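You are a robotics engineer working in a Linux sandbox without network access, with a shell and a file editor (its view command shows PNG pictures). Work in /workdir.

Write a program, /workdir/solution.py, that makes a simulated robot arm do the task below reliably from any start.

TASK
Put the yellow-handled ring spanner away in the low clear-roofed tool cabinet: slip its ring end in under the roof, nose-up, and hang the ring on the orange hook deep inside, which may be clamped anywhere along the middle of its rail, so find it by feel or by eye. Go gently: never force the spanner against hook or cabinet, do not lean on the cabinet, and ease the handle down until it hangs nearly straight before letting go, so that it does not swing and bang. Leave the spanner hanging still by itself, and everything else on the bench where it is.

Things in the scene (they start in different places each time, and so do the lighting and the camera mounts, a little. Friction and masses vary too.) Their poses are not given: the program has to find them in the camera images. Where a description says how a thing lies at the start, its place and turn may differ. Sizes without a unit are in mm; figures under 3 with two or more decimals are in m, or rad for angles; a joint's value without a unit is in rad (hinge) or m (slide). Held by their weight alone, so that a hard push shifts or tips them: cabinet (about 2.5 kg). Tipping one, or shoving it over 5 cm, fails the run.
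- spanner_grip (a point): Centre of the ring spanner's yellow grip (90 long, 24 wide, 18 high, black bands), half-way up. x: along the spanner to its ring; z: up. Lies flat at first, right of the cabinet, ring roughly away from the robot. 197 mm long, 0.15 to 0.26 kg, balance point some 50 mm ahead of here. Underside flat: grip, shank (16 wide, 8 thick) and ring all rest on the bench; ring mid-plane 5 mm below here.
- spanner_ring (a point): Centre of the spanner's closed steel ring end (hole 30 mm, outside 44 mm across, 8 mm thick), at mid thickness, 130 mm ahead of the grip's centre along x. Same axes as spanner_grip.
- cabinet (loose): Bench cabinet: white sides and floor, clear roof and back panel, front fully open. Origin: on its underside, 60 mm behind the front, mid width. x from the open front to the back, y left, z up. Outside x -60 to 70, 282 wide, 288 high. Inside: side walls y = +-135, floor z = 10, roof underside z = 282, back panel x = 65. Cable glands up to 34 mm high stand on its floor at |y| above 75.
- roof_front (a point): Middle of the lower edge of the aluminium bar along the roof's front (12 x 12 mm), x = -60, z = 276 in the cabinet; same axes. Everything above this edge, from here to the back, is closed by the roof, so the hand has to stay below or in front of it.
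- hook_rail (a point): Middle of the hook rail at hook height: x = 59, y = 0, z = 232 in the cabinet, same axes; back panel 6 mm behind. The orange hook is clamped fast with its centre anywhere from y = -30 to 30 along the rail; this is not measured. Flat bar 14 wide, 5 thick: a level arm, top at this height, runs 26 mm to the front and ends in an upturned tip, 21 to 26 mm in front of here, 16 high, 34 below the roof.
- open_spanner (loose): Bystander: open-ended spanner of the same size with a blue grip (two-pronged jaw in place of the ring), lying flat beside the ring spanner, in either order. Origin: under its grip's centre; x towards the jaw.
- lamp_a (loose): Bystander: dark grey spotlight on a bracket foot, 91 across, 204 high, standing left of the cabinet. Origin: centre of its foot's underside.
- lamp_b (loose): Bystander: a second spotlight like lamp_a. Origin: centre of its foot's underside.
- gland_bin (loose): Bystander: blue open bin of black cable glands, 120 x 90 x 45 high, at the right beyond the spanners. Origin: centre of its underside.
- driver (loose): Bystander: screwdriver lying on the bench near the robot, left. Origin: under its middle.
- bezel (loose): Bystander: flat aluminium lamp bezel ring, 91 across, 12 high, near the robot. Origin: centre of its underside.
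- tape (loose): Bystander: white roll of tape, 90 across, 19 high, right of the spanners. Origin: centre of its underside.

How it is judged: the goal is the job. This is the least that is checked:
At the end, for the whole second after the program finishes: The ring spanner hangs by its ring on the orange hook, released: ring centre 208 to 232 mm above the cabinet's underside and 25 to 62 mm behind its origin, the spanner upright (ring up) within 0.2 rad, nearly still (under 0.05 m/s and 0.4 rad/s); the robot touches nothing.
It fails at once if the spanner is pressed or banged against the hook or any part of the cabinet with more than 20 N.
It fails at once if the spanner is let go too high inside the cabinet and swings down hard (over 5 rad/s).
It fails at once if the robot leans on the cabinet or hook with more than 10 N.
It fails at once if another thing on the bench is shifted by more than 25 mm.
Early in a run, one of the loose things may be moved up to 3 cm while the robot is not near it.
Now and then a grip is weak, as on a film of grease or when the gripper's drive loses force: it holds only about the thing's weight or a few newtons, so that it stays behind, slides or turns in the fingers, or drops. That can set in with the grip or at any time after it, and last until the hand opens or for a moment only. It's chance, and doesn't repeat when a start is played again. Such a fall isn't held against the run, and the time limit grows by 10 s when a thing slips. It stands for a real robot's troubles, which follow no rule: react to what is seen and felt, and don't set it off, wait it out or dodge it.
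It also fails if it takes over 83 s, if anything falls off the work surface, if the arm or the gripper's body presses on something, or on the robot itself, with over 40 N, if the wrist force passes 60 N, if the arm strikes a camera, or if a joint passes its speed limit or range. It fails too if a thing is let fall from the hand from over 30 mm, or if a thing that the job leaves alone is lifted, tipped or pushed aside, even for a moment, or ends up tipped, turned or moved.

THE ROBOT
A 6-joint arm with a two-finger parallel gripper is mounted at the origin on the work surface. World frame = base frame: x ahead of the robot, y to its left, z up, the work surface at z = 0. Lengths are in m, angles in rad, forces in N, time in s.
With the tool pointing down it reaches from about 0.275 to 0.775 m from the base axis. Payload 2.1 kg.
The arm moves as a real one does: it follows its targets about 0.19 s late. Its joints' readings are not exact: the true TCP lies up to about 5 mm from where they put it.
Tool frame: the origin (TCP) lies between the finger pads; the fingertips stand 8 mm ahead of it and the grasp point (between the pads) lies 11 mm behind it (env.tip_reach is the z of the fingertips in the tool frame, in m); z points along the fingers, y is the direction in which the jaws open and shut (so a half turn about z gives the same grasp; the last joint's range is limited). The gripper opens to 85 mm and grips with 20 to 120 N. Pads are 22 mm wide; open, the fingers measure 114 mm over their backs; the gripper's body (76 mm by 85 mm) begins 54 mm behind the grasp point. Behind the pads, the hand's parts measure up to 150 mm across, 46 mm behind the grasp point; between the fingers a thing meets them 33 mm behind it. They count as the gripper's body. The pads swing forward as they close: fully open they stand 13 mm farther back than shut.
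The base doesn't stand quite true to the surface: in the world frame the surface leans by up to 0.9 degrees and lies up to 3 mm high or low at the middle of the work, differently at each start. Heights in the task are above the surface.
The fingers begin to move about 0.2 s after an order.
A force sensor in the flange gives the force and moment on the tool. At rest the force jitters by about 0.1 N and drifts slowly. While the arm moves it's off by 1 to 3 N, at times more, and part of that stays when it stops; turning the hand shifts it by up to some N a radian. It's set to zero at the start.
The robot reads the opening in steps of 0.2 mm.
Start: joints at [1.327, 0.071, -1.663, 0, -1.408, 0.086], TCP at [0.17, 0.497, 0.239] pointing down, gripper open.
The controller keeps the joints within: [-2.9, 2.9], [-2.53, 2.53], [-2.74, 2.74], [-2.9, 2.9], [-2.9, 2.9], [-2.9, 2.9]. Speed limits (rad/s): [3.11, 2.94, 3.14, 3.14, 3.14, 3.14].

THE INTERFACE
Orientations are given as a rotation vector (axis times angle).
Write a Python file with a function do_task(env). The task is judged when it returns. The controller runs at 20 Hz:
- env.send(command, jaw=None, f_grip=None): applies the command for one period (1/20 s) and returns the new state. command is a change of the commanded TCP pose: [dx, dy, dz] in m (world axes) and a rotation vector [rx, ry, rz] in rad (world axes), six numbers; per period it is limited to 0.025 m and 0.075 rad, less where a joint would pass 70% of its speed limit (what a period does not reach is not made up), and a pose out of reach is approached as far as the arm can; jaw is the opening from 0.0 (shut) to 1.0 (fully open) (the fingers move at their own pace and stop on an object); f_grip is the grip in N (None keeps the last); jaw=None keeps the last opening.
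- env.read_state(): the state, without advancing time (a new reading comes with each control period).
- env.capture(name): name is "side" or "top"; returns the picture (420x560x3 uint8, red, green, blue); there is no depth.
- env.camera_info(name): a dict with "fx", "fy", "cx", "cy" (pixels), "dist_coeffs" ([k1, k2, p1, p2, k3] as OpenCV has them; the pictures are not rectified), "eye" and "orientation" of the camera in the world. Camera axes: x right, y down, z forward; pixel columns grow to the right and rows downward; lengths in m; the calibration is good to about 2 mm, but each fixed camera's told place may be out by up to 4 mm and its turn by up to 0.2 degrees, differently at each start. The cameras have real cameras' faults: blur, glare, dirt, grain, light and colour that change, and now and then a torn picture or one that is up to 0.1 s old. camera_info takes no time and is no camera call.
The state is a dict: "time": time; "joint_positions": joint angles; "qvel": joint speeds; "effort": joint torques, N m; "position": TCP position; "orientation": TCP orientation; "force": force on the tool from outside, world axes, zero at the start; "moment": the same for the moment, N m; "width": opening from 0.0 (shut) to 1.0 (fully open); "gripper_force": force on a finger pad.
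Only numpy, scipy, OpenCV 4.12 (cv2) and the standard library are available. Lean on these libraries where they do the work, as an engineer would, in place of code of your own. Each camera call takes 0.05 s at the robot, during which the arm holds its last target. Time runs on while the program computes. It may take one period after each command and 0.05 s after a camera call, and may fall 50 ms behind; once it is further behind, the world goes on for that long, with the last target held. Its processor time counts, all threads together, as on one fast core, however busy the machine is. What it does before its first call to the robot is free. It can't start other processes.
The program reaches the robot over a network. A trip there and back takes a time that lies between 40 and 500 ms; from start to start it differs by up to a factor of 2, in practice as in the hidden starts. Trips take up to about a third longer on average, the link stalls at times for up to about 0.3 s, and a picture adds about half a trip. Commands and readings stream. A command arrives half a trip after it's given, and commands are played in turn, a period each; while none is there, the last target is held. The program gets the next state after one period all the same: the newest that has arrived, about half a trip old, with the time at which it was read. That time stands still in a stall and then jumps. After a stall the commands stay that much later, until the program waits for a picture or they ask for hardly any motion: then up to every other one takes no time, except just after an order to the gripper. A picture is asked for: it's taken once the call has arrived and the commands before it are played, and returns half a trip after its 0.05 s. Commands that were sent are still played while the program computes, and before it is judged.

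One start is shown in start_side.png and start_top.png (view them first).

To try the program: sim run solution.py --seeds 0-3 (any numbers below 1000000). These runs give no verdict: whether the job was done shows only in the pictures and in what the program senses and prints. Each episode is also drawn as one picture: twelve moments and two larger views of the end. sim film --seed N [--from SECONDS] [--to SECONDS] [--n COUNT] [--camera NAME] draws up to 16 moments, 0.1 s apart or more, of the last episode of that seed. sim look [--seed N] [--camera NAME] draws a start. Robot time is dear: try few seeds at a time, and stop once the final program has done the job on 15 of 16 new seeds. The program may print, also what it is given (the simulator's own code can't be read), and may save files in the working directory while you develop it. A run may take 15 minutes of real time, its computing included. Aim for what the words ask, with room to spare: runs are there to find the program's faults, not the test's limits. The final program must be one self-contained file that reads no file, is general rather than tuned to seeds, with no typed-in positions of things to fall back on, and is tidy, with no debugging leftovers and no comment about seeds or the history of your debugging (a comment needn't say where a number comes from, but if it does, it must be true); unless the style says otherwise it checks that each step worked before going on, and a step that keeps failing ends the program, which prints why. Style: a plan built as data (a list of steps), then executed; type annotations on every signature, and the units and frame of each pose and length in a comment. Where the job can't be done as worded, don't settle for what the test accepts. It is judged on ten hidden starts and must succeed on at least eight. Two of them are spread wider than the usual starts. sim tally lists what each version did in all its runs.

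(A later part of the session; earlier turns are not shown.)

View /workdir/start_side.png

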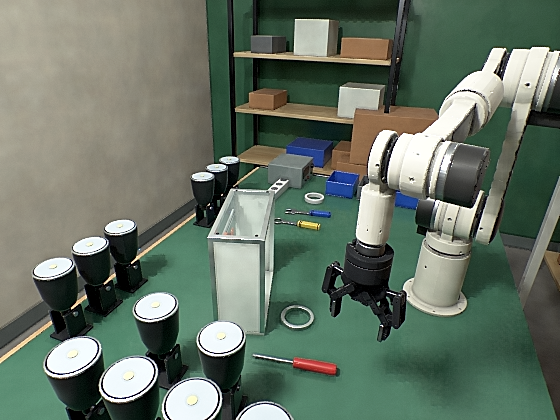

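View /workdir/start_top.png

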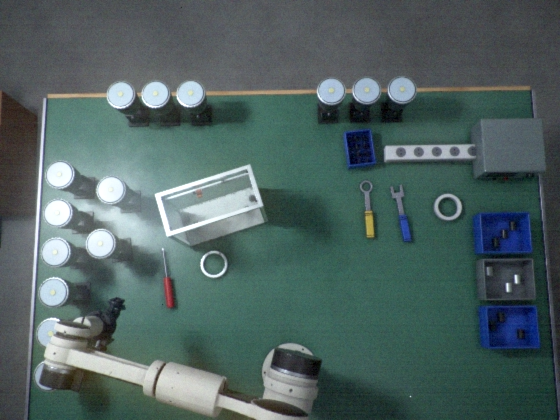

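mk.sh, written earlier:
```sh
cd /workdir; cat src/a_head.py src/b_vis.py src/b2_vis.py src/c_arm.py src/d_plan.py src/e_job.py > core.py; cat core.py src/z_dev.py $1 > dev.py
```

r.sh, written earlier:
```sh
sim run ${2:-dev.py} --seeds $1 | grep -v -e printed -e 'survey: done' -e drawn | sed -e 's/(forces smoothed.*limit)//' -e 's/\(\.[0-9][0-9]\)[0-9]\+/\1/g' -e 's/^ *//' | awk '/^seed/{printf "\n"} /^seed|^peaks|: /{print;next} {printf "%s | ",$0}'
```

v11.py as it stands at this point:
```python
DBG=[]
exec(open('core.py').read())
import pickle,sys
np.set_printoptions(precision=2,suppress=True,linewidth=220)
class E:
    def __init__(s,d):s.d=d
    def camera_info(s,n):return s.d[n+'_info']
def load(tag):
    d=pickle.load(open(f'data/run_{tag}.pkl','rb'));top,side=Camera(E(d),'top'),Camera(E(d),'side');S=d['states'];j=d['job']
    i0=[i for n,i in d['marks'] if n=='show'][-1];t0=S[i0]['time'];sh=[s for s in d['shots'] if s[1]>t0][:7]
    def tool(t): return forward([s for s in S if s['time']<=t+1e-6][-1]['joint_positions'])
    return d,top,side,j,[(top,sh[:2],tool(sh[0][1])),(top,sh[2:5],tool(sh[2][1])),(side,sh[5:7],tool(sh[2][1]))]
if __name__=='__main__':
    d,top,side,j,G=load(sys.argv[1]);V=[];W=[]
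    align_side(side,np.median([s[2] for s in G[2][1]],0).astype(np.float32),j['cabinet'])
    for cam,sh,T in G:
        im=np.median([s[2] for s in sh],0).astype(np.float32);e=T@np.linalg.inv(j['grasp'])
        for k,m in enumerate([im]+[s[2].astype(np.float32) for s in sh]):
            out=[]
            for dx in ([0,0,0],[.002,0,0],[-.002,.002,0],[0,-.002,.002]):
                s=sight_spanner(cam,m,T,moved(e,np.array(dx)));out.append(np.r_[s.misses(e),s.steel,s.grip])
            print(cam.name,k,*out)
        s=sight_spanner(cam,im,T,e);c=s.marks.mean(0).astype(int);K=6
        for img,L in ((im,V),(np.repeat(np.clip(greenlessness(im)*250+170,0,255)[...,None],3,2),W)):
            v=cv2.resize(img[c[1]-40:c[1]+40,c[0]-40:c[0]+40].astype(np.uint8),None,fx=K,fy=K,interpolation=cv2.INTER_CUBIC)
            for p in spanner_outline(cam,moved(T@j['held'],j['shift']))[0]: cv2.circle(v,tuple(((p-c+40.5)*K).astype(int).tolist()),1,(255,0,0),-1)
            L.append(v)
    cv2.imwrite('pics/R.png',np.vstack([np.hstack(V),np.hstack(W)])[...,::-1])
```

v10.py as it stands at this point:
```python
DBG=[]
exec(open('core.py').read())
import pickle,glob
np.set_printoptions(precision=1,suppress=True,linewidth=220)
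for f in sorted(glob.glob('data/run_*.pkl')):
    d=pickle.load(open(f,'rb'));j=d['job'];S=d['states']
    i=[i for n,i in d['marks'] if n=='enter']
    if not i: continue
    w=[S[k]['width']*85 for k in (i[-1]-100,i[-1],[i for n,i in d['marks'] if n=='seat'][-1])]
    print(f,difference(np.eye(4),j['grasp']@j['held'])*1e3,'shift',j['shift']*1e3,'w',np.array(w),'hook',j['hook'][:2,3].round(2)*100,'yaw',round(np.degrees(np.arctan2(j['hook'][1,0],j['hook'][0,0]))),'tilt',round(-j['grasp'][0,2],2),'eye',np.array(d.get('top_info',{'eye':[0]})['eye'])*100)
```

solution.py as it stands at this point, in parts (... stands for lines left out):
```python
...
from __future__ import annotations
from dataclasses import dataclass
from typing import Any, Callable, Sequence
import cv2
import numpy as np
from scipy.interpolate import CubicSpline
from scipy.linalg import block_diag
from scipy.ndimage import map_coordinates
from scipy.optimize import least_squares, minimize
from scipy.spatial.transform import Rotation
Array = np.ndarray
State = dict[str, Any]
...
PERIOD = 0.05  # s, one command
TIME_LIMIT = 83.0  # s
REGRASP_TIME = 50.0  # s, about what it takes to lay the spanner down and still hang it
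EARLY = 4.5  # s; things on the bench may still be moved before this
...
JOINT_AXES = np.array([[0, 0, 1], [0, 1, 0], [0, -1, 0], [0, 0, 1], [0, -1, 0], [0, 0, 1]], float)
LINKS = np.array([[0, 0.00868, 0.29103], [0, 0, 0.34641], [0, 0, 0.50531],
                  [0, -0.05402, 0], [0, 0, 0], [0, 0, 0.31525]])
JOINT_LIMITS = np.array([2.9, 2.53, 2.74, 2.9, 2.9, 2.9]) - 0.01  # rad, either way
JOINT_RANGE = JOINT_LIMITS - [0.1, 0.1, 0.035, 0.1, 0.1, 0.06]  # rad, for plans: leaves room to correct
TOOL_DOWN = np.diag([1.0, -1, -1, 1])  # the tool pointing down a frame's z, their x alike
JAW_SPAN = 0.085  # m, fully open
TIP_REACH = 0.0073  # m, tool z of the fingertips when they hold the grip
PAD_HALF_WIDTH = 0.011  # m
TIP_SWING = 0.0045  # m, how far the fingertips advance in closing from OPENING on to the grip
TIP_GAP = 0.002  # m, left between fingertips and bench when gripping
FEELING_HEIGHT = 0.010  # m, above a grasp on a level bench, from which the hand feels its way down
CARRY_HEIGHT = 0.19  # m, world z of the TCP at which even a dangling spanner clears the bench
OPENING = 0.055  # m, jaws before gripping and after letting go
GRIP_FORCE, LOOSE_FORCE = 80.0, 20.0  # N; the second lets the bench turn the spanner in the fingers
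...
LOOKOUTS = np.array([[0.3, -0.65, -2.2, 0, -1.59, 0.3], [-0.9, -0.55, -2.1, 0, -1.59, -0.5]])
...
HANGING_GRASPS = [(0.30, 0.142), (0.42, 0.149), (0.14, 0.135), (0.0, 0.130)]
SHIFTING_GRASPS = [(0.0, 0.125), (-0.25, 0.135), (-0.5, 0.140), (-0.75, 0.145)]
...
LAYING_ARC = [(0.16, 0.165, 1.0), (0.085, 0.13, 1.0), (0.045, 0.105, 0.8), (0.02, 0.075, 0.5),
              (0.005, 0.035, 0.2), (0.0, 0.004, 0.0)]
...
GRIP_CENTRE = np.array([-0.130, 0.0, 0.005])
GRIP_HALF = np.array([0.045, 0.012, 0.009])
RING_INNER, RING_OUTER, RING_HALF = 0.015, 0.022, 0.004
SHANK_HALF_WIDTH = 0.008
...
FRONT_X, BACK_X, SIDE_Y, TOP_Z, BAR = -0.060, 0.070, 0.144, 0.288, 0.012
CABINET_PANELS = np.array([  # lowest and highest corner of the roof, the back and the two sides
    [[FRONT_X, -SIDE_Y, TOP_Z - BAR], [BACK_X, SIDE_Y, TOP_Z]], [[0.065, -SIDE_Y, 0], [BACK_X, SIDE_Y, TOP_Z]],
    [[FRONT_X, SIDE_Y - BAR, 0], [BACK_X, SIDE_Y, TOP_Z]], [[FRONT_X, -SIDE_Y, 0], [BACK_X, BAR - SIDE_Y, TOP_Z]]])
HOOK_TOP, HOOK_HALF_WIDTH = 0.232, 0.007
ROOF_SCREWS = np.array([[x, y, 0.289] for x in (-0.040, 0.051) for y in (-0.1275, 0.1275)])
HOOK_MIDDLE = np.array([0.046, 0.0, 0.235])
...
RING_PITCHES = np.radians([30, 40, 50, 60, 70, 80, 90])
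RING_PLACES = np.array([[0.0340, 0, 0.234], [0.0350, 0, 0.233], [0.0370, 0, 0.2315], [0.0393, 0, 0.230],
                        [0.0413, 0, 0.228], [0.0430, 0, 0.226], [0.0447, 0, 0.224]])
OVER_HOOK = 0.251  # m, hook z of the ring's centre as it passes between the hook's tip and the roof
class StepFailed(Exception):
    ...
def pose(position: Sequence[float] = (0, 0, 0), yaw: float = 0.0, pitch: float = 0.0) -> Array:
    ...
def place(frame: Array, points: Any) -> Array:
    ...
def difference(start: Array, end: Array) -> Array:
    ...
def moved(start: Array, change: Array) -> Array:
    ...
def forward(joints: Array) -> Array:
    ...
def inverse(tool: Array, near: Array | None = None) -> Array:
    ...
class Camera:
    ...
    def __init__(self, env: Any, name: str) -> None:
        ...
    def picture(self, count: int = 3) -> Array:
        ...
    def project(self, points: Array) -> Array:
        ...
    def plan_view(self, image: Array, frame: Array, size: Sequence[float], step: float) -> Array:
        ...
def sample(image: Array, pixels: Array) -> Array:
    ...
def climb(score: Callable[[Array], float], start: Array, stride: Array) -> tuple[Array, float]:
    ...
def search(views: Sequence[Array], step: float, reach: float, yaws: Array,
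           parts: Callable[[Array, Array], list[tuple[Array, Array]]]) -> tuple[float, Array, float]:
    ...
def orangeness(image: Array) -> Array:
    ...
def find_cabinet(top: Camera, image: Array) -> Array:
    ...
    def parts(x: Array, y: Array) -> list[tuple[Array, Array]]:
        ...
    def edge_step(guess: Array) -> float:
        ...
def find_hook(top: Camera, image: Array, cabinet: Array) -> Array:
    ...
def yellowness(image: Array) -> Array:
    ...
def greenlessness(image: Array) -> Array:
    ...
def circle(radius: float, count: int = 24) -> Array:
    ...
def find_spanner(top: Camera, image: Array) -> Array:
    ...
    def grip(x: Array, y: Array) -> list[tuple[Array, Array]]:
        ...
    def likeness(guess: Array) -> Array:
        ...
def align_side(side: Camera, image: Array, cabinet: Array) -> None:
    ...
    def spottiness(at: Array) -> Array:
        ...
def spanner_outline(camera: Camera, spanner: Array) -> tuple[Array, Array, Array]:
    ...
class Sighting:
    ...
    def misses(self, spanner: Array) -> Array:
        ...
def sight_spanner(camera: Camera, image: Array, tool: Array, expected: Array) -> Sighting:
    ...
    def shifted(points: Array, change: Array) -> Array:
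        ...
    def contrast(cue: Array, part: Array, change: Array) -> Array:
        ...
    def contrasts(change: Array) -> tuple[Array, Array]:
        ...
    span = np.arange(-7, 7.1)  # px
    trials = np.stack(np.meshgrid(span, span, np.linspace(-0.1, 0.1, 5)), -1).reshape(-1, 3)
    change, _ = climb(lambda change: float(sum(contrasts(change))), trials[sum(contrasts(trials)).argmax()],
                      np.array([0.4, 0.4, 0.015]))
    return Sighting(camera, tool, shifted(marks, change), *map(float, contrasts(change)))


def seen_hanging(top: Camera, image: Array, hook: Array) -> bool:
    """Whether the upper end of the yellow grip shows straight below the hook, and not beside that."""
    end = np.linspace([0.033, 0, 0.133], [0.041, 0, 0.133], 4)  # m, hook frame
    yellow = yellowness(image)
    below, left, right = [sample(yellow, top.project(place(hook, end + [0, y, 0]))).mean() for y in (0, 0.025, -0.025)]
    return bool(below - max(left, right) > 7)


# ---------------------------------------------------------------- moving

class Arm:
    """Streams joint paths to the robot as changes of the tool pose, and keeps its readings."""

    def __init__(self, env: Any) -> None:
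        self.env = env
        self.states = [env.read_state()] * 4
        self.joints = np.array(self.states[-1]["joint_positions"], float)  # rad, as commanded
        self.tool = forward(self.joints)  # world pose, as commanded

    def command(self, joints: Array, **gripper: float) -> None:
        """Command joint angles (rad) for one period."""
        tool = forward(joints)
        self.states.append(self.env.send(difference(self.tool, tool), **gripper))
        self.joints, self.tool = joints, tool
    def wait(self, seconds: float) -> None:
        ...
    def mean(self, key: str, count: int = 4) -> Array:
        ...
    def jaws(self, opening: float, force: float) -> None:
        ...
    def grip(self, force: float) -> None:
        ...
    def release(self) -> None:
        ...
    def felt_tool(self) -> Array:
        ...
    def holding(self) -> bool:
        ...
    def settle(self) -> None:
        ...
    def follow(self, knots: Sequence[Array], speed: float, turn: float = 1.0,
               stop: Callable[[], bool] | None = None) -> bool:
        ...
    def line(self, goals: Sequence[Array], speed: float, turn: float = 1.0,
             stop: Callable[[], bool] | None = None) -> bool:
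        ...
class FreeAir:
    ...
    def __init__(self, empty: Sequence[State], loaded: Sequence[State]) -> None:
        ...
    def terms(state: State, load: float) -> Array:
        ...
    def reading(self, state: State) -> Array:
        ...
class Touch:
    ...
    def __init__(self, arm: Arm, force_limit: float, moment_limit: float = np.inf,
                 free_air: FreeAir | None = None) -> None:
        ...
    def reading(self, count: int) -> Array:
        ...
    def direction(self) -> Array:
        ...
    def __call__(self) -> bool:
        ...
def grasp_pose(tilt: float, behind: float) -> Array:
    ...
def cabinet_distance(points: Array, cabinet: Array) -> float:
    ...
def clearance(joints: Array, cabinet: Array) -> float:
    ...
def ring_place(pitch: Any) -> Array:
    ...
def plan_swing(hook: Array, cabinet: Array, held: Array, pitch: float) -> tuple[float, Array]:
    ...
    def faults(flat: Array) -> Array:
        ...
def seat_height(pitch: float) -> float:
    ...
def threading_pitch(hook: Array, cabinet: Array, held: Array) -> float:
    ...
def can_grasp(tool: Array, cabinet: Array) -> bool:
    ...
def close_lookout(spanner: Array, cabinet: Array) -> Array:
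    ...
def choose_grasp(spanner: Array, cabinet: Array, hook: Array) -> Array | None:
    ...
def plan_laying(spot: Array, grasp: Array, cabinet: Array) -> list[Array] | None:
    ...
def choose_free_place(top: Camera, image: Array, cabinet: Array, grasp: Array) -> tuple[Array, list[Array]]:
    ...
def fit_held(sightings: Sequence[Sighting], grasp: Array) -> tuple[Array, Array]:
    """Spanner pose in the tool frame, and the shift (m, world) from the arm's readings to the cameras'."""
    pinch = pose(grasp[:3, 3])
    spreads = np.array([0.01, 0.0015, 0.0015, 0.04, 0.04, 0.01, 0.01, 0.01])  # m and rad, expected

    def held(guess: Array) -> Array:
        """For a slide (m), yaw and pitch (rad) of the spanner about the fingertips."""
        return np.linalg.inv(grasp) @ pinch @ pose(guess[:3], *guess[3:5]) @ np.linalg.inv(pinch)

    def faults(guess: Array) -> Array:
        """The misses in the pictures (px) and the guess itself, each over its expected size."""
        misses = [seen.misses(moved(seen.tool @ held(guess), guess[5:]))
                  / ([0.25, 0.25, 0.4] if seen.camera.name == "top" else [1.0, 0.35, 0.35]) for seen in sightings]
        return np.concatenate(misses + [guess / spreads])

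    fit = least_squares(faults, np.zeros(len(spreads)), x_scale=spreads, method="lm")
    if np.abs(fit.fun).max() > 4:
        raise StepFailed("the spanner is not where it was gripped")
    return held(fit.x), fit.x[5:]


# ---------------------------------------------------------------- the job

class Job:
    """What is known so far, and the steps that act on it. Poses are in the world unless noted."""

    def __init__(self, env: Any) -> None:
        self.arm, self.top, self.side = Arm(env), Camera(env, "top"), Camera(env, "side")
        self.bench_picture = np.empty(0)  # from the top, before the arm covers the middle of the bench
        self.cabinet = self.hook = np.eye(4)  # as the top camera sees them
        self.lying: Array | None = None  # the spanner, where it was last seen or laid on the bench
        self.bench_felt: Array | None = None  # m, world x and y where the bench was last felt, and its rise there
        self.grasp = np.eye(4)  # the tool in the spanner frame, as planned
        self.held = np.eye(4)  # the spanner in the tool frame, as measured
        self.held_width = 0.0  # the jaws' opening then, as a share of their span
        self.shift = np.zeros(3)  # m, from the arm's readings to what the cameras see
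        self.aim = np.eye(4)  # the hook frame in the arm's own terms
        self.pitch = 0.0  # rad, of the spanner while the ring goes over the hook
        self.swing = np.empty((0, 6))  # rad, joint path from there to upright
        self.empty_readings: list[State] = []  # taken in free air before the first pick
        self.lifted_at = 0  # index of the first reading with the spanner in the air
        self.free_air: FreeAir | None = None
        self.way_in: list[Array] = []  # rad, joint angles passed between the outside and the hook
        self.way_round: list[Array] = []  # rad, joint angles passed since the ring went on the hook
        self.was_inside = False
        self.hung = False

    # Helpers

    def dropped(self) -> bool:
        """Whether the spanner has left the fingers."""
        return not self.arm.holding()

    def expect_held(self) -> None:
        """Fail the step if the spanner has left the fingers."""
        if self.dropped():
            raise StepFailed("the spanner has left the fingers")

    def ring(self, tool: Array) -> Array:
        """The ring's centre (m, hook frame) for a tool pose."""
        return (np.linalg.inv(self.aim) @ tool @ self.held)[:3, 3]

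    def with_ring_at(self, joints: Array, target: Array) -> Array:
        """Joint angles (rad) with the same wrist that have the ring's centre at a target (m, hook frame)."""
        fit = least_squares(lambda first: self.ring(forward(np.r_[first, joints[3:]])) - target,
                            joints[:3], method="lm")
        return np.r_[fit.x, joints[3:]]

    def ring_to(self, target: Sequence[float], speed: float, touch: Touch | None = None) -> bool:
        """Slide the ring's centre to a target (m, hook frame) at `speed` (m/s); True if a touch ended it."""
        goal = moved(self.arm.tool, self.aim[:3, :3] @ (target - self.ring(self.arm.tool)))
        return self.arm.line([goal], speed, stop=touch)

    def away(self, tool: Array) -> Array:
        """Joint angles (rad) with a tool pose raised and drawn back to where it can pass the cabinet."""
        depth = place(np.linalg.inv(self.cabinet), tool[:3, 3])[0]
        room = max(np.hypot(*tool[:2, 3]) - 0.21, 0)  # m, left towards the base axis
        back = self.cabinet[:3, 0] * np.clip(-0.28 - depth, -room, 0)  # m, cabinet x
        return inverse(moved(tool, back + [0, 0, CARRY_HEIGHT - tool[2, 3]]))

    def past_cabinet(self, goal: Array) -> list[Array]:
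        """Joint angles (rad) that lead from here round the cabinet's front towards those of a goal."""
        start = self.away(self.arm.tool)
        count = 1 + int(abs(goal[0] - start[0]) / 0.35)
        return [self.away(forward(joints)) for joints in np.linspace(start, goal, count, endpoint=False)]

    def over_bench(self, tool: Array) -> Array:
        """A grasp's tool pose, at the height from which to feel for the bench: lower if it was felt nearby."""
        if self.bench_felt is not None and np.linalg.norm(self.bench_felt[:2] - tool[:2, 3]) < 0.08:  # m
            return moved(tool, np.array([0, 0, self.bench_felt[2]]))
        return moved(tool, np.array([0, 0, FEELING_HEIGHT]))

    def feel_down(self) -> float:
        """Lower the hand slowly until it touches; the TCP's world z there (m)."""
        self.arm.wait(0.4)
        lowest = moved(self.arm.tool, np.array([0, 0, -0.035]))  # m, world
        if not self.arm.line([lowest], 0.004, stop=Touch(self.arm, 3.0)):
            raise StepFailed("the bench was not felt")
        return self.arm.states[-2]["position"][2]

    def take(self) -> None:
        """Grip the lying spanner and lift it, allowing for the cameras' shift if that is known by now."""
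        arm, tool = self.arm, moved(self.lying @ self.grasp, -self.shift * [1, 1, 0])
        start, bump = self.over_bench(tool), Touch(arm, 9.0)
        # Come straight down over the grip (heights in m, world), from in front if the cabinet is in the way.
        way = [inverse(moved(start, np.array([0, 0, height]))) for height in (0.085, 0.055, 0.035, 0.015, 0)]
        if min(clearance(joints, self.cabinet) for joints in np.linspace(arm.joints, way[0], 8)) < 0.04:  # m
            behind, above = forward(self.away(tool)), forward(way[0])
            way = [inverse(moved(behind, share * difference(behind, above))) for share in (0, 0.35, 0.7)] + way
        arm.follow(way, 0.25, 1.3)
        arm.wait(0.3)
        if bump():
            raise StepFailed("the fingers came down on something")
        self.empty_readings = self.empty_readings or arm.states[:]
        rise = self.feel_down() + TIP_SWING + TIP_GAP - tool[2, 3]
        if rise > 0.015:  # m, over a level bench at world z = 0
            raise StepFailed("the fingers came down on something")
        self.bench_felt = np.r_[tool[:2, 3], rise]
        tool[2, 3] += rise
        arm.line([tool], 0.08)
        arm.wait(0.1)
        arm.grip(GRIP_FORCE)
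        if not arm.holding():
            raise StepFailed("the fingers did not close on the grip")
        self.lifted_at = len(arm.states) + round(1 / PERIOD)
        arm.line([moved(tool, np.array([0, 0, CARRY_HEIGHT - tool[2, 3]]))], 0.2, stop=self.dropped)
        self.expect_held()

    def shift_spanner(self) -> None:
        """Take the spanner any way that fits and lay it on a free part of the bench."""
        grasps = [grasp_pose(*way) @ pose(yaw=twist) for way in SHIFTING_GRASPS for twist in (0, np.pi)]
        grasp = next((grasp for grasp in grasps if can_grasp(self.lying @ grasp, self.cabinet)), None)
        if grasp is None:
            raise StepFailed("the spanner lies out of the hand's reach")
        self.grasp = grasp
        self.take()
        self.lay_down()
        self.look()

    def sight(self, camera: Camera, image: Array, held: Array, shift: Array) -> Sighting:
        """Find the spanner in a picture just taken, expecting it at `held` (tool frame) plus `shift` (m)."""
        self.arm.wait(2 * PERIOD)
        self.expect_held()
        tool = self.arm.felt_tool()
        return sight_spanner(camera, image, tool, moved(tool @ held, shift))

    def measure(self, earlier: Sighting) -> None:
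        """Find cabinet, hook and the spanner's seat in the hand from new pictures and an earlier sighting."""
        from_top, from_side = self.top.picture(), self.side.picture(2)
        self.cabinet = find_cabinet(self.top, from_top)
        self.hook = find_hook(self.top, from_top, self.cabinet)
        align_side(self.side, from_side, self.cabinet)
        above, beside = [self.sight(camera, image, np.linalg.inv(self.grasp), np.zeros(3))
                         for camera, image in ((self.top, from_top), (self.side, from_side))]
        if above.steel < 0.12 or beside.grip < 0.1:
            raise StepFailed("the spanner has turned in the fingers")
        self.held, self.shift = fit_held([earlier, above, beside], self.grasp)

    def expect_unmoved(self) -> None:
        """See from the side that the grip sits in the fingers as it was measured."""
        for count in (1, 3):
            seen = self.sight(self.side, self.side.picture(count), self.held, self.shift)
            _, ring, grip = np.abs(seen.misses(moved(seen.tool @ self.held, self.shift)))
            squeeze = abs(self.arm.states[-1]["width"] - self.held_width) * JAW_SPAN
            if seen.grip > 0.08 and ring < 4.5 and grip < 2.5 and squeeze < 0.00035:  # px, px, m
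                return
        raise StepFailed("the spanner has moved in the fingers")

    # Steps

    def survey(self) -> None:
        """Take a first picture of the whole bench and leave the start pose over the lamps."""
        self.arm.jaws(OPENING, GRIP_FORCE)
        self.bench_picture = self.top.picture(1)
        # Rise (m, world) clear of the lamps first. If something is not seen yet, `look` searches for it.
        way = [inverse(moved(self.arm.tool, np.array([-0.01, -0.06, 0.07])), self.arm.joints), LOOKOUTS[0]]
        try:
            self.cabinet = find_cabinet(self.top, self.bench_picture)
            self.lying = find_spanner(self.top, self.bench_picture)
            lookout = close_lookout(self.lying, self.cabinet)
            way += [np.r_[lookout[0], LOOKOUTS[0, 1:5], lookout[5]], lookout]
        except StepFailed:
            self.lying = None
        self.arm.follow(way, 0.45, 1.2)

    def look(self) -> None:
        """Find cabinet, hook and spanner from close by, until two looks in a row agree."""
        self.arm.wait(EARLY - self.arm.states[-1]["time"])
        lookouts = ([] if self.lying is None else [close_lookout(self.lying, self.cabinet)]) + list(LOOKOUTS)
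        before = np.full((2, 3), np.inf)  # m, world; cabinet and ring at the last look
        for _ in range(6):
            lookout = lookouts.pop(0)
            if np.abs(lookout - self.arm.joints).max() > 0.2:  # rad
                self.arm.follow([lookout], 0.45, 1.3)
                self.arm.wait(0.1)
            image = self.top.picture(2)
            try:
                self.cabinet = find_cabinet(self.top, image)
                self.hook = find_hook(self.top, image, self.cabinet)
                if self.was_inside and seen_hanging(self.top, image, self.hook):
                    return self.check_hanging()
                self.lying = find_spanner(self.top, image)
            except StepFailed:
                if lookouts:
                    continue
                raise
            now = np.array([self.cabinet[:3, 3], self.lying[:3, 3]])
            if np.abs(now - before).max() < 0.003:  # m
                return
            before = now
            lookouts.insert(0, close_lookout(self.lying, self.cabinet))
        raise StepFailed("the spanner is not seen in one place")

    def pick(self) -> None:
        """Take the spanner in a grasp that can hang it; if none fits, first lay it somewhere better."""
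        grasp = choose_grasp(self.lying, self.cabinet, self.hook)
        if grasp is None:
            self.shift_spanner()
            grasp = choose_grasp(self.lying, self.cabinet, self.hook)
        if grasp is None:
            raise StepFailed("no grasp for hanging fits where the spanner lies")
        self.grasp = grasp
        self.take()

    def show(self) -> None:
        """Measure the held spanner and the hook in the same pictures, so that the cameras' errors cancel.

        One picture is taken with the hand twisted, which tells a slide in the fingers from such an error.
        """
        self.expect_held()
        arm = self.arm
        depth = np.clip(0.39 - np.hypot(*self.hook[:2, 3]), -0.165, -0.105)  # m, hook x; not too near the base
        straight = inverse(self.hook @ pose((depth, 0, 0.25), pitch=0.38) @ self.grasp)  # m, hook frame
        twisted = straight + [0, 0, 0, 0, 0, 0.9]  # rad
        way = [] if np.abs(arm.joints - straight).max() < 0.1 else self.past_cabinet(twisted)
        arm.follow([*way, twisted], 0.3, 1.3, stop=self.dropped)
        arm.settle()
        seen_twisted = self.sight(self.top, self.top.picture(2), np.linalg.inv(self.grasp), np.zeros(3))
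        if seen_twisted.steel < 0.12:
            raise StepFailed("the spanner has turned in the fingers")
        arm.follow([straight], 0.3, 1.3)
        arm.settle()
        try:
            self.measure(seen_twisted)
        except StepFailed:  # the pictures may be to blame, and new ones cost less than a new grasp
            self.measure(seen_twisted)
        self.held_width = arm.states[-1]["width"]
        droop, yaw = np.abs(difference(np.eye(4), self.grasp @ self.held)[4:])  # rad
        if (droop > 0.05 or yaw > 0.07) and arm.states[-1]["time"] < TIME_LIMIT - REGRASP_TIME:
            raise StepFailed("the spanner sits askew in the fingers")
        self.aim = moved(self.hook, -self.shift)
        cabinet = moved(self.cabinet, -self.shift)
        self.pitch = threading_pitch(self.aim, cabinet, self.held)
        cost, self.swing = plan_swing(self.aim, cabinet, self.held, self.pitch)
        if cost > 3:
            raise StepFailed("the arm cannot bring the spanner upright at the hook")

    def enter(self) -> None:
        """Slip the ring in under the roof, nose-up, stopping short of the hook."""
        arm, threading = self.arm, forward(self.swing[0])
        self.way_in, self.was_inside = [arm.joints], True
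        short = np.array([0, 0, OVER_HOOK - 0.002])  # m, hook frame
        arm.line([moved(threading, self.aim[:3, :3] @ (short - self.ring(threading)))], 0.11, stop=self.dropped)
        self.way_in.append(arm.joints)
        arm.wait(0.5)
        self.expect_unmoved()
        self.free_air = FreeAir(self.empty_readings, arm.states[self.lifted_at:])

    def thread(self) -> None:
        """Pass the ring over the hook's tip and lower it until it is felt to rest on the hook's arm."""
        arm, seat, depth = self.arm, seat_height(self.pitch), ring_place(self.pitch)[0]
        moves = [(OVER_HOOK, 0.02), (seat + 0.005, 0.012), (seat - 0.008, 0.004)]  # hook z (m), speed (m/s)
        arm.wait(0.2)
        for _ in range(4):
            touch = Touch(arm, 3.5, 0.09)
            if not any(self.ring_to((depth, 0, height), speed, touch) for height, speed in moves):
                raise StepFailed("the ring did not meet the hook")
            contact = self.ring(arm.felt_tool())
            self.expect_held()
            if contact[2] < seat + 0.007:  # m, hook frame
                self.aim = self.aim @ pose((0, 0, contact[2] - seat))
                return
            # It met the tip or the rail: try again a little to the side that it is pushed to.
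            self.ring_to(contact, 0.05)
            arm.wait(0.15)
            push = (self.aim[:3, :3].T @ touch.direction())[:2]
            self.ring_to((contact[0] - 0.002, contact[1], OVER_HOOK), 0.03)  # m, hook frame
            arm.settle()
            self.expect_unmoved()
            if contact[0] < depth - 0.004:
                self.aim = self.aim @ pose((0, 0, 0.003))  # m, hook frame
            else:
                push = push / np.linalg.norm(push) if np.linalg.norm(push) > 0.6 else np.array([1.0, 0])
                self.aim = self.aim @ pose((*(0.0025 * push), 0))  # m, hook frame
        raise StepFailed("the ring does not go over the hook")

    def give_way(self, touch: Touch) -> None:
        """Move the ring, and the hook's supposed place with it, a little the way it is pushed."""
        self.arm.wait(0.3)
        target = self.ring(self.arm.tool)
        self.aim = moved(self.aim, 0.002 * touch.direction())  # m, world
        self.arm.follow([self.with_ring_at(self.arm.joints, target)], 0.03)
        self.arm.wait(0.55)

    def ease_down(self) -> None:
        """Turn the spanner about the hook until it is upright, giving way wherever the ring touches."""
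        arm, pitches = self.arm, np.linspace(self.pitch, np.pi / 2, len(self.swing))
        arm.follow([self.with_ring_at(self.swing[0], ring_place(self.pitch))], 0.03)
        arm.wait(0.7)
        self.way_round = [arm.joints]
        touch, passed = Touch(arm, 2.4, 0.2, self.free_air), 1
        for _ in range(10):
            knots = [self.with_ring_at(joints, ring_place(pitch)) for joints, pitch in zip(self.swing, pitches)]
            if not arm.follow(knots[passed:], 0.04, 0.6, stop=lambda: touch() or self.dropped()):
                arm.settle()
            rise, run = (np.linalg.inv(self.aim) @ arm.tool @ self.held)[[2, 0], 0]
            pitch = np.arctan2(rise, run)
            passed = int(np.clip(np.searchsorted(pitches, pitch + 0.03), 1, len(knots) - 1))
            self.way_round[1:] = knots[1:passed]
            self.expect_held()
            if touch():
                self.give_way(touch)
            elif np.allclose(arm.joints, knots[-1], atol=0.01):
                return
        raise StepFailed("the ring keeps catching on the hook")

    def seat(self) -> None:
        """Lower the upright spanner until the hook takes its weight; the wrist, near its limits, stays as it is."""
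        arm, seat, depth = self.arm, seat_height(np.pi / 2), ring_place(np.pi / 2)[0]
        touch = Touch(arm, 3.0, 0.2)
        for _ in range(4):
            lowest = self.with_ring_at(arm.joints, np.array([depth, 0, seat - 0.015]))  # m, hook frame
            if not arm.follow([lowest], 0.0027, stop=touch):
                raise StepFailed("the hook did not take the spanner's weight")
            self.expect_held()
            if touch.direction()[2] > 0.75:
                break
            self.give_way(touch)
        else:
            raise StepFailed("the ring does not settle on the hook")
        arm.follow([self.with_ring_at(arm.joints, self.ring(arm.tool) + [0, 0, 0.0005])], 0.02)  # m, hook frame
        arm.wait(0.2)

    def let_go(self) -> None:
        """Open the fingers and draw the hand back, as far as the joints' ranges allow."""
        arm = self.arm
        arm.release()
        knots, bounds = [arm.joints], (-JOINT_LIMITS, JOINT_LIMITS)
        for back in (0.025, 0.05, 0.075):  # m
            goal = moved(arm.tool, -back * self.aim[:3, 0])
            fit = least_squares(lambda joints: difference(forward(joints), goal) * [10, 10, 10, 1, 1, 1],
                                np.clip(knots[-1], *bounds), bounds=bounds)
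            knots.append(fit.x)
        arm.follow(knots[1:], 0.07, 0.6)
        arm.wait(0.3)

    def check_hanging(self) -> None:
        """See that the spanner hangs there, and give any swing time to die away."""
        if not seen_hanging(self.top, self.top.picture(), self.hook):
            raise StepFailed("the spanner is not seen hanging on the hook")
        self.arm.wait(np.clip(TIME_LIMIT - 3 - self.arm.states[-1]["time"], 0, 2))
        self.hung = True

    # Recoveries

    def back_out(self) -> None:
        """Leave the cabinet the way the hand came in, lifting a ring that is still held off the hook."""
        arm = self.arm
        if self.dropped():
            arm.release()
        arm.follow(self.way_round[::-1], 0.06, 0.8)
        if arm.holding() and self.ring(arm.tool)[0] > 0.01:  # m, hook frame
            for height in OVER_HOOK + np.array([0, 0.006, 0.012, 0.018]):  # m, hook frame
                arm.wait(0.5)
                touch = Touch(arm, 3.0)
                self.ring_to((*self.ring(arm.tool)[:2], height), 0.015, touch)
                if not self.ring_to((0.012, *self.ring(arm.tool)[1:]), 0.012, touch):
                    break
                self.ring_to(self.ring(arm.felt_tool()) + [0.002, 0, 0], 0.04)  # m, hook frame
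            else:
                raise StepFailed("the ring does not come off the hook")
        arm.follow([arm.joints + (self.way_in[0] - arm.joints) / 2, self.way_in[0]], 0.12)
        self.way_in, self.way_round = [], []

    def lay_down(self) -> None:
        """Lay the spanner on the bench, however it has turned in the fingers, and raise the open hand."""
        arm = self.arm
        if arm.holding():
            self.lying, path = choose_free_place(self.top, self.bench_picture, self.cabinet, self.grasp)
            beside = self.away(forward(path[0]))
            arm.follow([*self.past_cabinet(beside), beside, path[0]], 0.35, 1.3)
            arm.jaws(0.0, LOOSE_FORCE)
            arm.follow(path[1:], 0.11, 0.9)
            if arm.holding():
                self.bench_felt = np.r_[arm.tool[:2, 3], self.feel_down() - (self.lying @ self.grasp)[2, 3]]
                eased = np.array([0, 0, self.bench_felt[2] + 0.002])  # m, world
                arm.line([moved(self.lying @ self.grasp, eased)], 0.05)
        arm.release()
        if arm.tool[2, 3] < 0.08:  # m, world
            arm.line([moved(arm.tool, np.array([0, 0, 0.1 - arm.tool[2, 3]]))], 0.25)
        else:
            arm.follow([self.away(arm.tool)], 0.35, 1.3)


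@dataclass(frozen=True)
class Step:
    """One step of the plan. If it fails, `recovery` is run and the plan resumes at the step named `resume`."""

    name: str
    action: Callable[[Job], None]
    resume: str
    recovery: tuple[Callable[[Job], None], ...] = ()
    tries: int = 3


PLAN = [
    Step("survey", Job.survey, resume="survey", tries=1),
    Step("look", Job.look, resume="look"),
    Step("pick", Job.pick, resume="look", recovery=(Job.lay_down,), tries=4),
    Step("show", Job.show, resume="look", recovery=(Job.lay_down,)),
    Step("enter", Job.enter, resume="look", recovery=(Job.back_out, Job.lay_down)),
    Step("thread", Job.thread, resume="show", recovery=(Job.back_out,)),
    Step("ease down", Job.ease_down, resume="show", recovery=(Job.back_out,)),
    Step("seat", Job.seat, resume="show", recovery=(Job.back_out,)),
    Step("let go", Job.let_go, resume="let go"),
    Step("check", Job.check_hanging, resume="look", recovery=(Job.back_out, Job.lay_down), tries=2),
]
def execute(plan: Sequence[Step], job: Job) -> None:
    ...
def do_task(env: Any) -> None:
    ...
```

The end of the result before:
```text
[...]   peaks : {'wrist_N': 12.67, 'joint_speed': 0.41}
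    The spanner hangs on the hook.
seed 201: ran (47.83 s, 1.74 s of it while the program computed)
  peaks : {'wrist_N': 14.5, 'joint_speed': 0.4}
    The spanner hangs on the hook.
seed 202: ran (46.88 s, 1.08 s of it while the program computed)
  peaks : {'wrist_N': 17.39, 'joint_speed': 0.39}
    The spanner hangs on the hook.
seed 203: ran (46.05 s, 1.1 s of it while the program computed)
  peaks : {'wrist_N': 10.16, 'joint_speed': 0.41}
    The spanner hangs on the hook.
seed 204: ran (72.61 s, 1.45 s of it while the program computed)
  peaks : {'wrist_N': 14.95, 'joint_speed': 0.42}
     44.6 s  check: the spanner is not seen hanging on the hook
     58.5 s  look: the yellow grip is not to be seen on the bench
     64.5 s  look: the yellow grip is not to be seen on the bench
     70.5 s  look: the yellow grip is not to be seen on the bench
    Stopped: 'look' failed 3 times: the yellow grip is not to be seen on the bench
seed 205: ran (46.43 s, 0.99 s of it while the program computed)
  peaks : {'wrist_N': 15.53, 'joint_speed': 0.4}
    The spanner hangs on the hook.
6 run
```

```bash
cd /workdir && sim film --seed 204 --from 36 --to 46 --n 4 --camera top; ls -t pics/film_*_204.png | head -1 | xargs -I{} cp {} pics/F.png; cp $(ls -t pics/part_*_204.png | head -1) pics/S.png
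```

View /workdir/pics/F.png

View /workdir/pics/S.png

```text
picture: /workdir/pics/part_10_204.png
```

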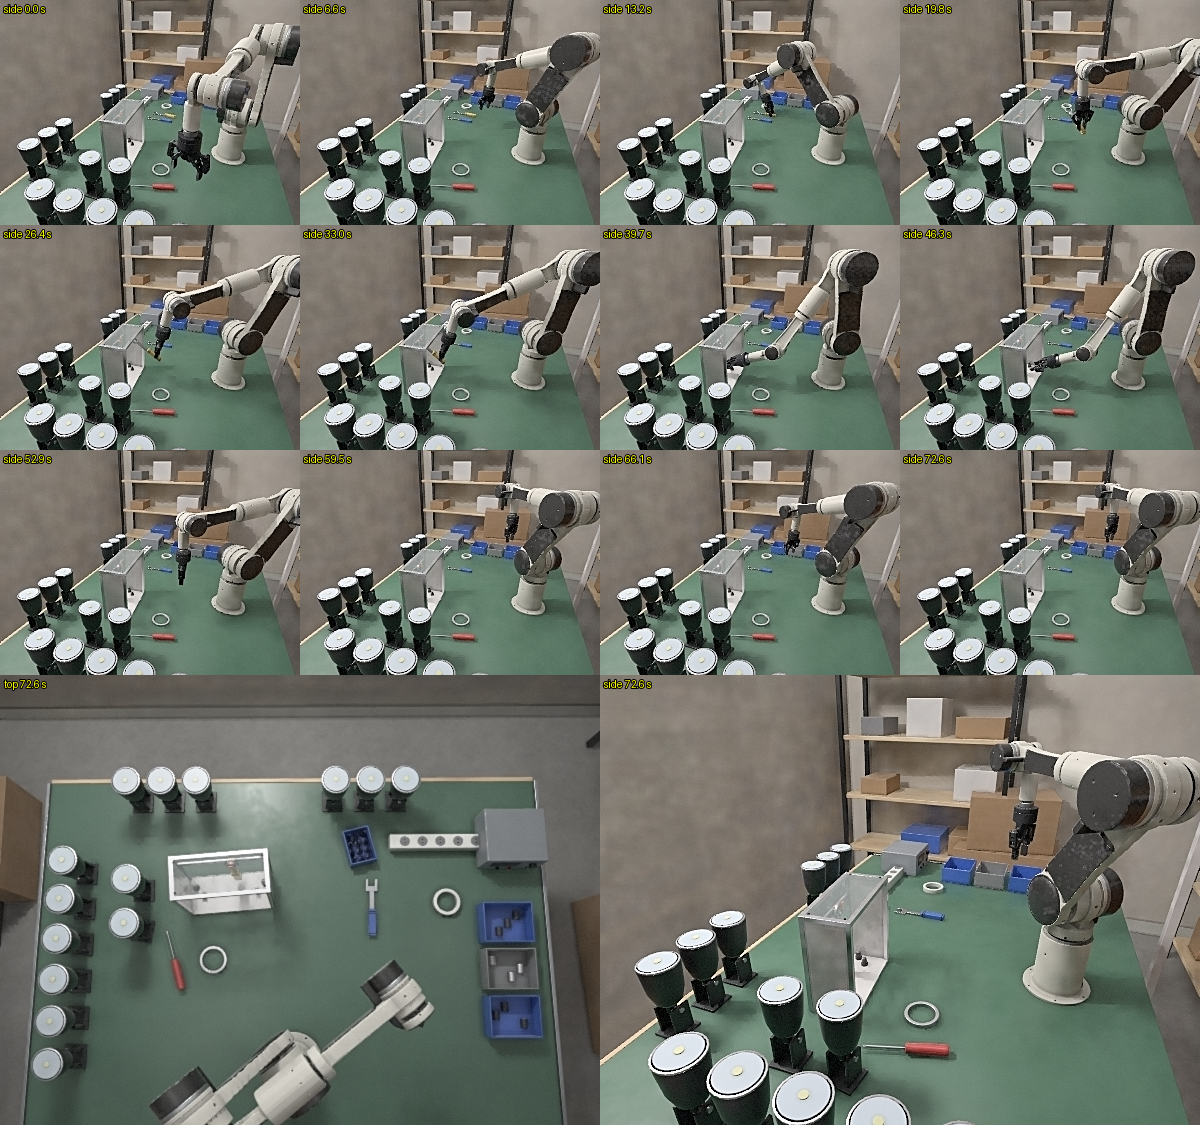

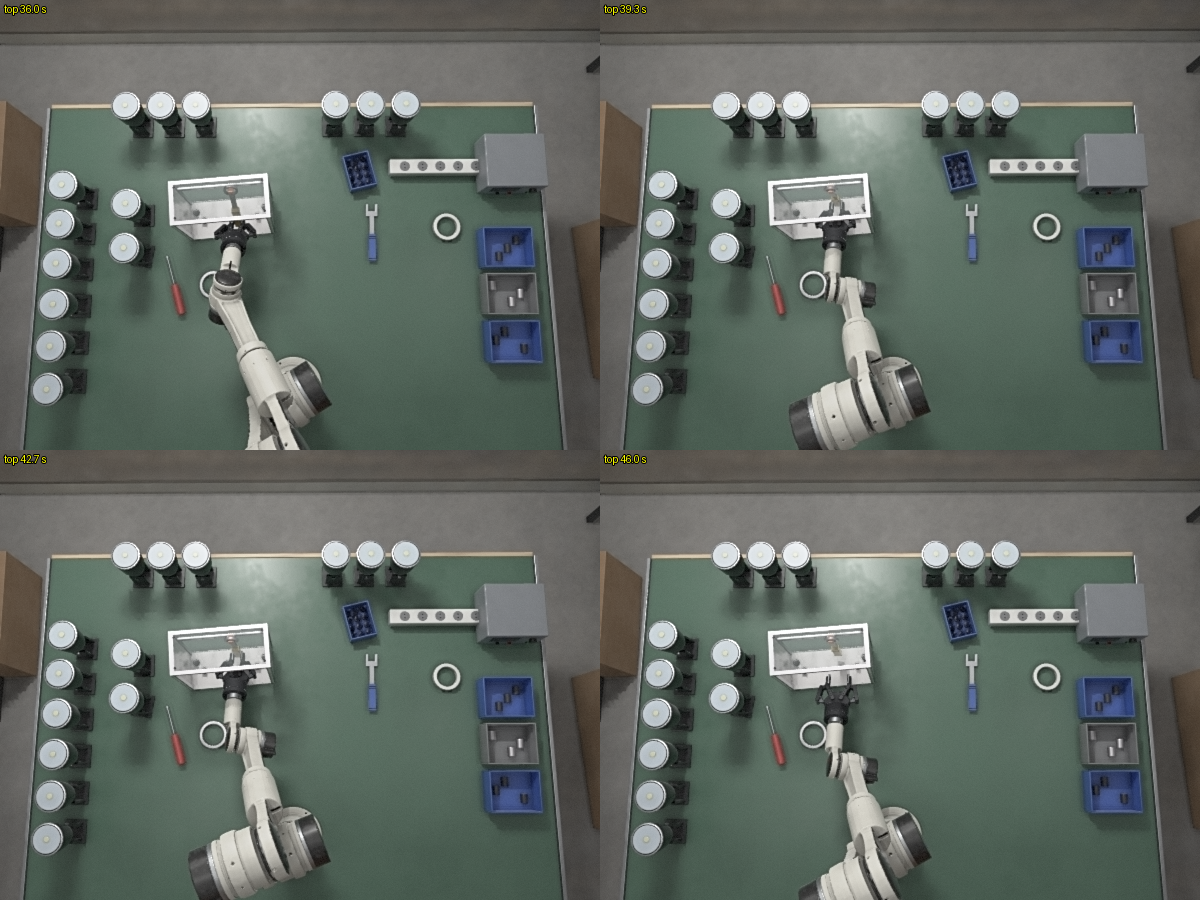

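```bash
cd /workdir && cat > src/h_stop.py <<'E'

def HOOKS(plan):
    return [Step(s.name,s.action,s.resume,s.recovery,1 if s.name=='check' else s.tries) for s in plan]
E
sh mk.sh src/h_stop.py; sh r.sh 204 | tail -3; cat > v15.py <<'E'
exec(open('v11.py').read().split("if __name__")[0])
import glob
V=[]
for f in sorted(glob.glob('data/run_*.pkl')):
    d=pickle.load(open(f,'rb'))
    if d['marks'][-1][0]!='check':continue
    top=Camera(E(d),'top');h=d['job']['hook'];sh=[s for s in d['shots'] if s[0]=='top'];out=[]
    t0=d['states'][[i for n,i in d['marks'] if n=='show'][-1]]['time'];pre=[s for s in sh if s[1]>t0][2:5]
    for ss in (sh[-3:],pre):
        im=np.median([s[2] for s in ss],0).astype(np.float32);r,g,b=np.moveaxis(im,-1,0);end=np.linspace([.033,0,.133],[.041,0,.133],4)
        for cue in (yellowness(im),(r+g)/2-b,100*np.log(((r+g)/2+20)/(b+20))):
            x=[sample(cue,top.project(place(h,end+[0,y,0]))).mean() for y in (0,.025,-.025)];out.append(x[0]-max(x[1:]))
        c=top.project(place(h,end)).mean(0).astype(int);v=cv2.resize(im[c[1]-20:c[1]+20,c[0]-20:c[0]+20].astype(np.uint8),None,fx=4,fy=4,interpolation=cv2.INTER_CUBIC);cv2.putText(v,f[9:14],(0,12),0,.4,(255,0,0));V.append(v)
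    print(f[9:14],'hung',np.array(out[:3]),'empty',np.array(out[3:]))
V+=[V[0]*0]*(-len(V)%8);cv2.imwrite('pics/R.png',np.vstack([np.hstack(V[i:i+8]) for i in range(0,len(V),8)])[...,::-1])
E
python3 v15.py
```

View /workdir/pics/R.png

```text
hang 10.90 9.14 8.54 | 44.3 s  check: the spanner is not seen hanging on the hook
STOPPED 'check' failed 1 times: the spanner is not seen hanging on the hook
tag 21796 | 1 run | 20072 hung [21.8  24.38 21.8 ] empty [-0.94 -0.98  0.08]
21070 hung [31.72 40.53 29.18] empty [-0.11 -0.14  0.02]
21796 hung [1.76 2.95 2.05] empty [-0.17  0.05  0.05]
21837 hung [21.03 25.09 23.19] empty [0.91 0.62 0.25]
22482 hung [58.04 67.11 31.27] empty [ 0.   -0.25 -0.4 ]
22853 hung [50.02 58.21 35.85] empty [-1.31 -0.86 -0.52]
22861 hung [19.44 22.26 23.32] empty [-0.05 -0.27 -0.02]
22976 hung [43.36 46.83 26.27] empty [-0.    0.18  0.08]
22998 hung [43.77 42.09 24.29] empty [-0.78 -0.84 -0.17]
23158 hung [34.6  36.84 28.57] empty [ 0.36  0.04 -0.26]
23590 hung [69.9  68.57 34.66] empty [0.01 0.29 0.13]
24229 hung [48.01 53.17 34.65] empty [-0.74 -0.98 -0.11]
24598 hung [17.02 17.57 19.59] empty [-0.77  0.84  0.31]
24742 hung [25.55 30.65 26.73] empty [-0.86 -0.62  0.02]
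26076 hung [10.63 11.39 19.04] empty [-0.21 -0.31  0.08]
26421 hung [37.9  43.92 31.3 ] empty [-2.05 -2.47 -0.98]
26856 hung [57.64 61.43 33.54] empty [-0.95 -1.29 -0.63]
27118 hung [40.   45.19 29.85] empty [-0.61 -1.22 -0.06]
```

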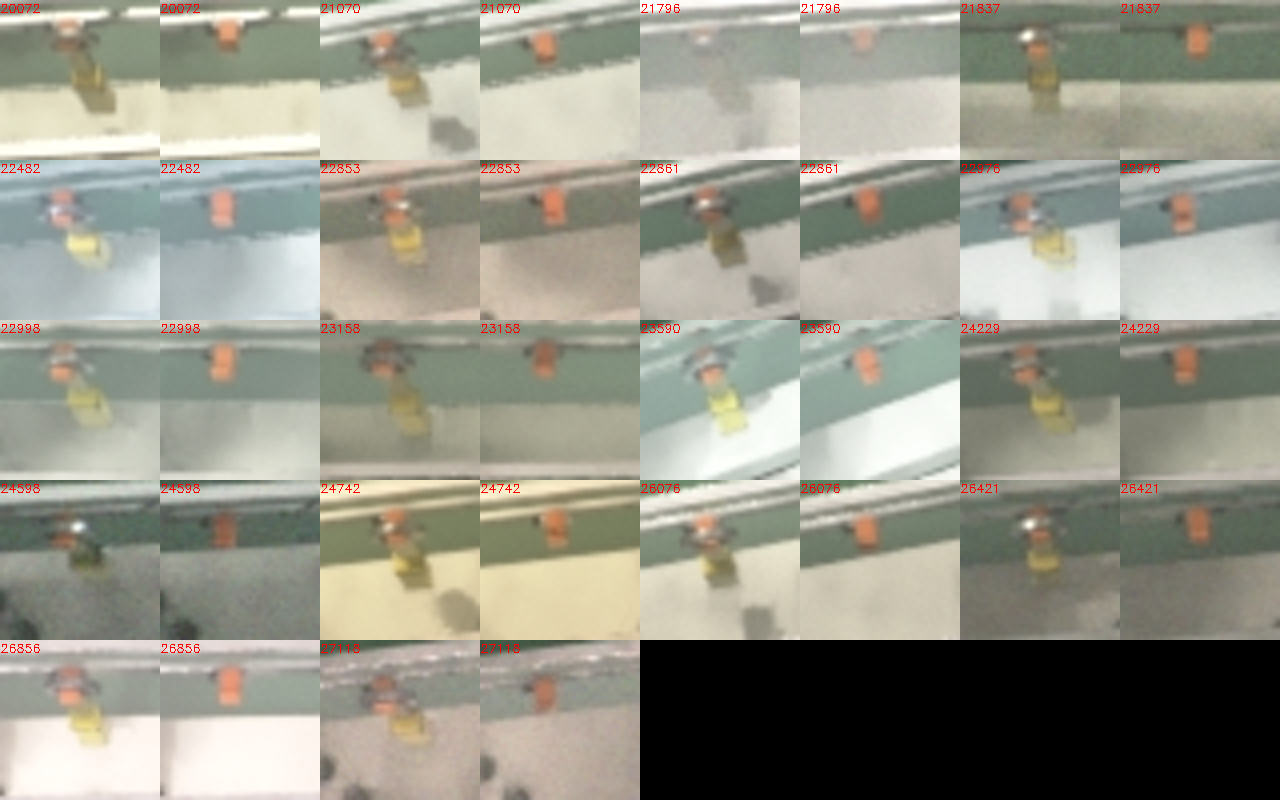

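```bash
cd /workdir && cat > v16.py <<'E'
exec(open('v11.py').read().split("if __name__")[0])
import glob
for f in sorted(glob.glob('data/run_*.pkl')):
    d=pickle.load(open(f,'rb'))
    if d['marks'][-1][0]!='check':continue
    top=Camera(E(d),'top');h=d['job']['hook'];sh=[s for s in d['shots'] if s[0]=='top'];out=[]
    t0=d['states'][[i for n,i in d['marks'] if n=='show'][-1]]['time'];pre=[s for s in sh if s[1]>t0][2:5]
    for ss in (sh[-3:],pre,sh[3:5]):
        im=np.median([s[2] for s in ss],0).astype(np.float32);r,g,b=np.moveaxis(im,-1,0);cue=100*np.log(((r+g)/2+20)/(b+20))
        for line in (np.linspace([.033,0,.133],[.041,0,.133],4),np.linspace([.036,0,.235],[.056,0,.235],4)):
            x=[sample(cue,top.project(place(h,line+[0,y,0]))).mean() for y in (0,.025,-.025)];out.append(x[0]-max(x[1:]))
    c=find_cabinet(top,im);size=np.array([.04,.11]);st=top.plan_view(orangeness(im),c@pose(HOOK_MIDDLE-np.r_[size/2,0]),size,.001);st-=np.median(st);far=np.abs(np.arange(110)-np.unravel_index(st.argmax(),st.shape)[0])>18
    print(f[9:14],np.reshape(out,(3,2)).round(1).tolist(),'hook peak %.0f, elsewhere %.1f'%(st.max(),st[far].max()))
E
python3 v16.py | sed 's/\(\.[0-9]\)[0-9]\+/\1/g'
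```

```text
20072 [[21.7, 10.1], [0.1, 23.0], [-0.3, 23.2]] hook peak 77, elsewhere 4.2
21070 [[29.2, 15.6], [0.0, 26.6], [-0.1, 25.8]] hook peak 81, elsewhere 6.1
21796 [[2.0, 1.1], [0.1, 7.4], [-0.6, 8.3]] hook peak 34, elsewhere 4.6
21837 [[23.2, 16.5], [0.2, 31.2], [0.6, 32.0]] hook peak 82, elsewhere 5.8
22482 [[31.2, 16.3], [-0.4, 28.7], [-0.5, 28.7]] hook peak 92, elsewhere 2.0
22853 [[35.7, 19.5], [-0.5, 31.2], [-0.4, 31.7]] hook peak 89, elsewhere 7.2
22861 [[23.2, 15.6], [-0.0, 32.0], [0.0, 32.0]] hook peak 85, elsewhere 7.3
22976 [[26.2, 21.2], [0.1, 31.5], [-0.2, 30.8]] hook peak 74, elsewhere 3.9
22998 [[24.2, 17.0], [-0.2, 33.7], [-0.4, 33.7]] hook peak 87, elsewhere 3.8
23158 [[28.6, 11.8], [-0.3, 24.6], [-0.3, 23.8]] hook peak 54, elsewhere 5.7
23590 [[34.7, 14.1], [0.1, 28.7], [0.1, 28.7]] hook peak 88, elsewhere 2.8
24229 [[34.7, 18.3], [-0.1, 34.0], [0.2, 33.9]] hook peak 74, elsewhere 4.7
24598 [[19.6, 16.2], [0.3, 27.7], [1.2, 29.3]] hook peak 59, elsewhere 7.9
24742 [[26.7, 15.6], [0.0, 27.7], [0.0, 27.6]] hook peak 73, elsewhere 10.3
26076 [[19.0, 16.1], [0.1, 31.3], [-0.3, 30.5]] hook peak 86, elsewhere 7.0
26421 [[31.2, 16.7], [-1.0, 33.9], [-1.5, 33.0]] hook peak 68, elsewhere 5.3
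26856 [[33.5, 15.3], [-0.6, 32.0], [-0.5, 31.8]] hook peak 91, elsewhere 4.2
27118 [[29.7, 14.1], [-0.1, 24.1], [-1.8, 26.2]] hook peak 61, elsewhere 13.5
```

```bash
cd /workdir && python3 - <<'E'
s=open('solution.py').read()
a=s.index('def seen_hanging');b=s.index('# ---------------------------------------------------------------- moving')
s=s[:a]+'''def seen_hanging(top: Camera, image: Array, hook: Array) -> bool:
    """Whether the upper end of the yellow grip shows straight below the hook.

    Glare on the roof fades both alike, so the grip's colour is judged against the hook's.
    """
    warmth = np.log((image[..., :2].mean(axis=2) + 20) / (image[..., 2] + 20))

    def contrast(line: Array) -> float:
        """How much warmer in colour a line of points (m, hook frame) is than what lies beside it."""
        on, left, right = [sample(warmth, top.project(place(hook, line + [0, y, 0]))).mean()
                           for y in (0, 0.025, -0.025)]
        return float(on - max(left, right))

    grip_end = np.linspace([0.033, 0, 0.133], [0.041, 0, 0.133], 4)  # m, hook frame
    hook_arm = HOOK_MIDDLE + np.linspace([-0.01, 0, 0], [0.01, 0, 0], 4)  # m, hook frame
    return contrast(grip_end) > max(0.35 * contrast(hook_arm), 0.005)


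'''+s[b:]
old=s[s.index('    def check_hanging'):s.index('    # Recoveries')]
s=s.replace(old,'''    def check_hanging(self) -> None:
        """Give any swing time to die away, and see that the spanner hangs there."""
        self.arm.wait(np.clip(TIME_LIMIT - 3.5 - self.arm.states[-1]["time"], 0, 2))
        if not seen_hanging(self.top, self.top.picture(), self.hook):
            raise StepFailed("the spanner is not seen hanging on the hook")
        self.hung = True

''')
s=s.replace('resume="look", recovery=(Job.back_out, Job.lay_down), tries=2),','resume="check", tries=2),')
open('solution.py','w').write(s)
E
cat > v17.py <<'E'
exec(open('solution.py').read())
import pickle,glob
class E:
    def __init__(s,d):s.d=d
    def camera_info(s,n):return s.d[n+'_info']
for f in sorted(glob.glob('data/run_*.pkl')):
    d=pickle.load(open(f,'rb'))
    if d['marks'][-1][0]!='check':continue
    top=Camera(E(d),'top');sh=[s[2] for s in d['shots'] if s[0]=='top']
    print([seen_hanging(top,np.median(x,0).astype(np.float32),d['job']['hook']) for x in (sh[-3:],sh[3:5])],end=' ')
E
python3 v17.py; echo; grep -n '"check"' solution.py; awk 'length>120' solution.py; sim run solution.py --seeds 204,300-304 | grep -v -e ': done$' -e printed -e drawn | sed 's/(forces.*limit)//'
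```

```text
[True, False] [True, False] [True, False] [True, False] [True, False] [True, False] [True, False] [True, False] [True, False] [True, False] [True, False] [True, False] [True, False] [True, False] [True, False] [True, False] [True, False] [True, False] 
1173:    Step("check", Job.check_hanging, resume="check", tries=2),
seed 204: ran (48.63 s, 1.72 s of it while the program computed)
  peaks : {'wrist_N': 15.14, 'joint_speed': 0.4}
    The spanner hangs on the hook.
seed 300: ran (48.51 s, 2.07 s of it while the program computed)
  peaks : {'wrist_N': 18.76, 'joint_speed': 0.43}
    The spanner hangs on the hook.
seed 301: ran (45.79 s, 1.28 s of it while the program computed)
  peaks : {'wrist_N': 13.29, 'joint_speed': 0.42}
    The spanner hangs on the hook.
seed 302: ran (46.71 s, 2.66 s of it while the program computed)
  peaks : {'wrist_N': 16.16, 'joint_speed': 0.41}
    The spanner hangs on the hook.
seed 303: ran (45.32 s, 1.04 s of it while the program computed)
  peaks : {'wrist_N': 14.18, 'joint_speed': 0.4}
    The spanner hangs on the hook.
seed 304: ran (48.25 s, 0.76 s of it while the program computed)
  peaks : {'wrist_N': 16.89, 'joint_speed': 0.4}
    The spanner hangs on the hook.
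6 run
```

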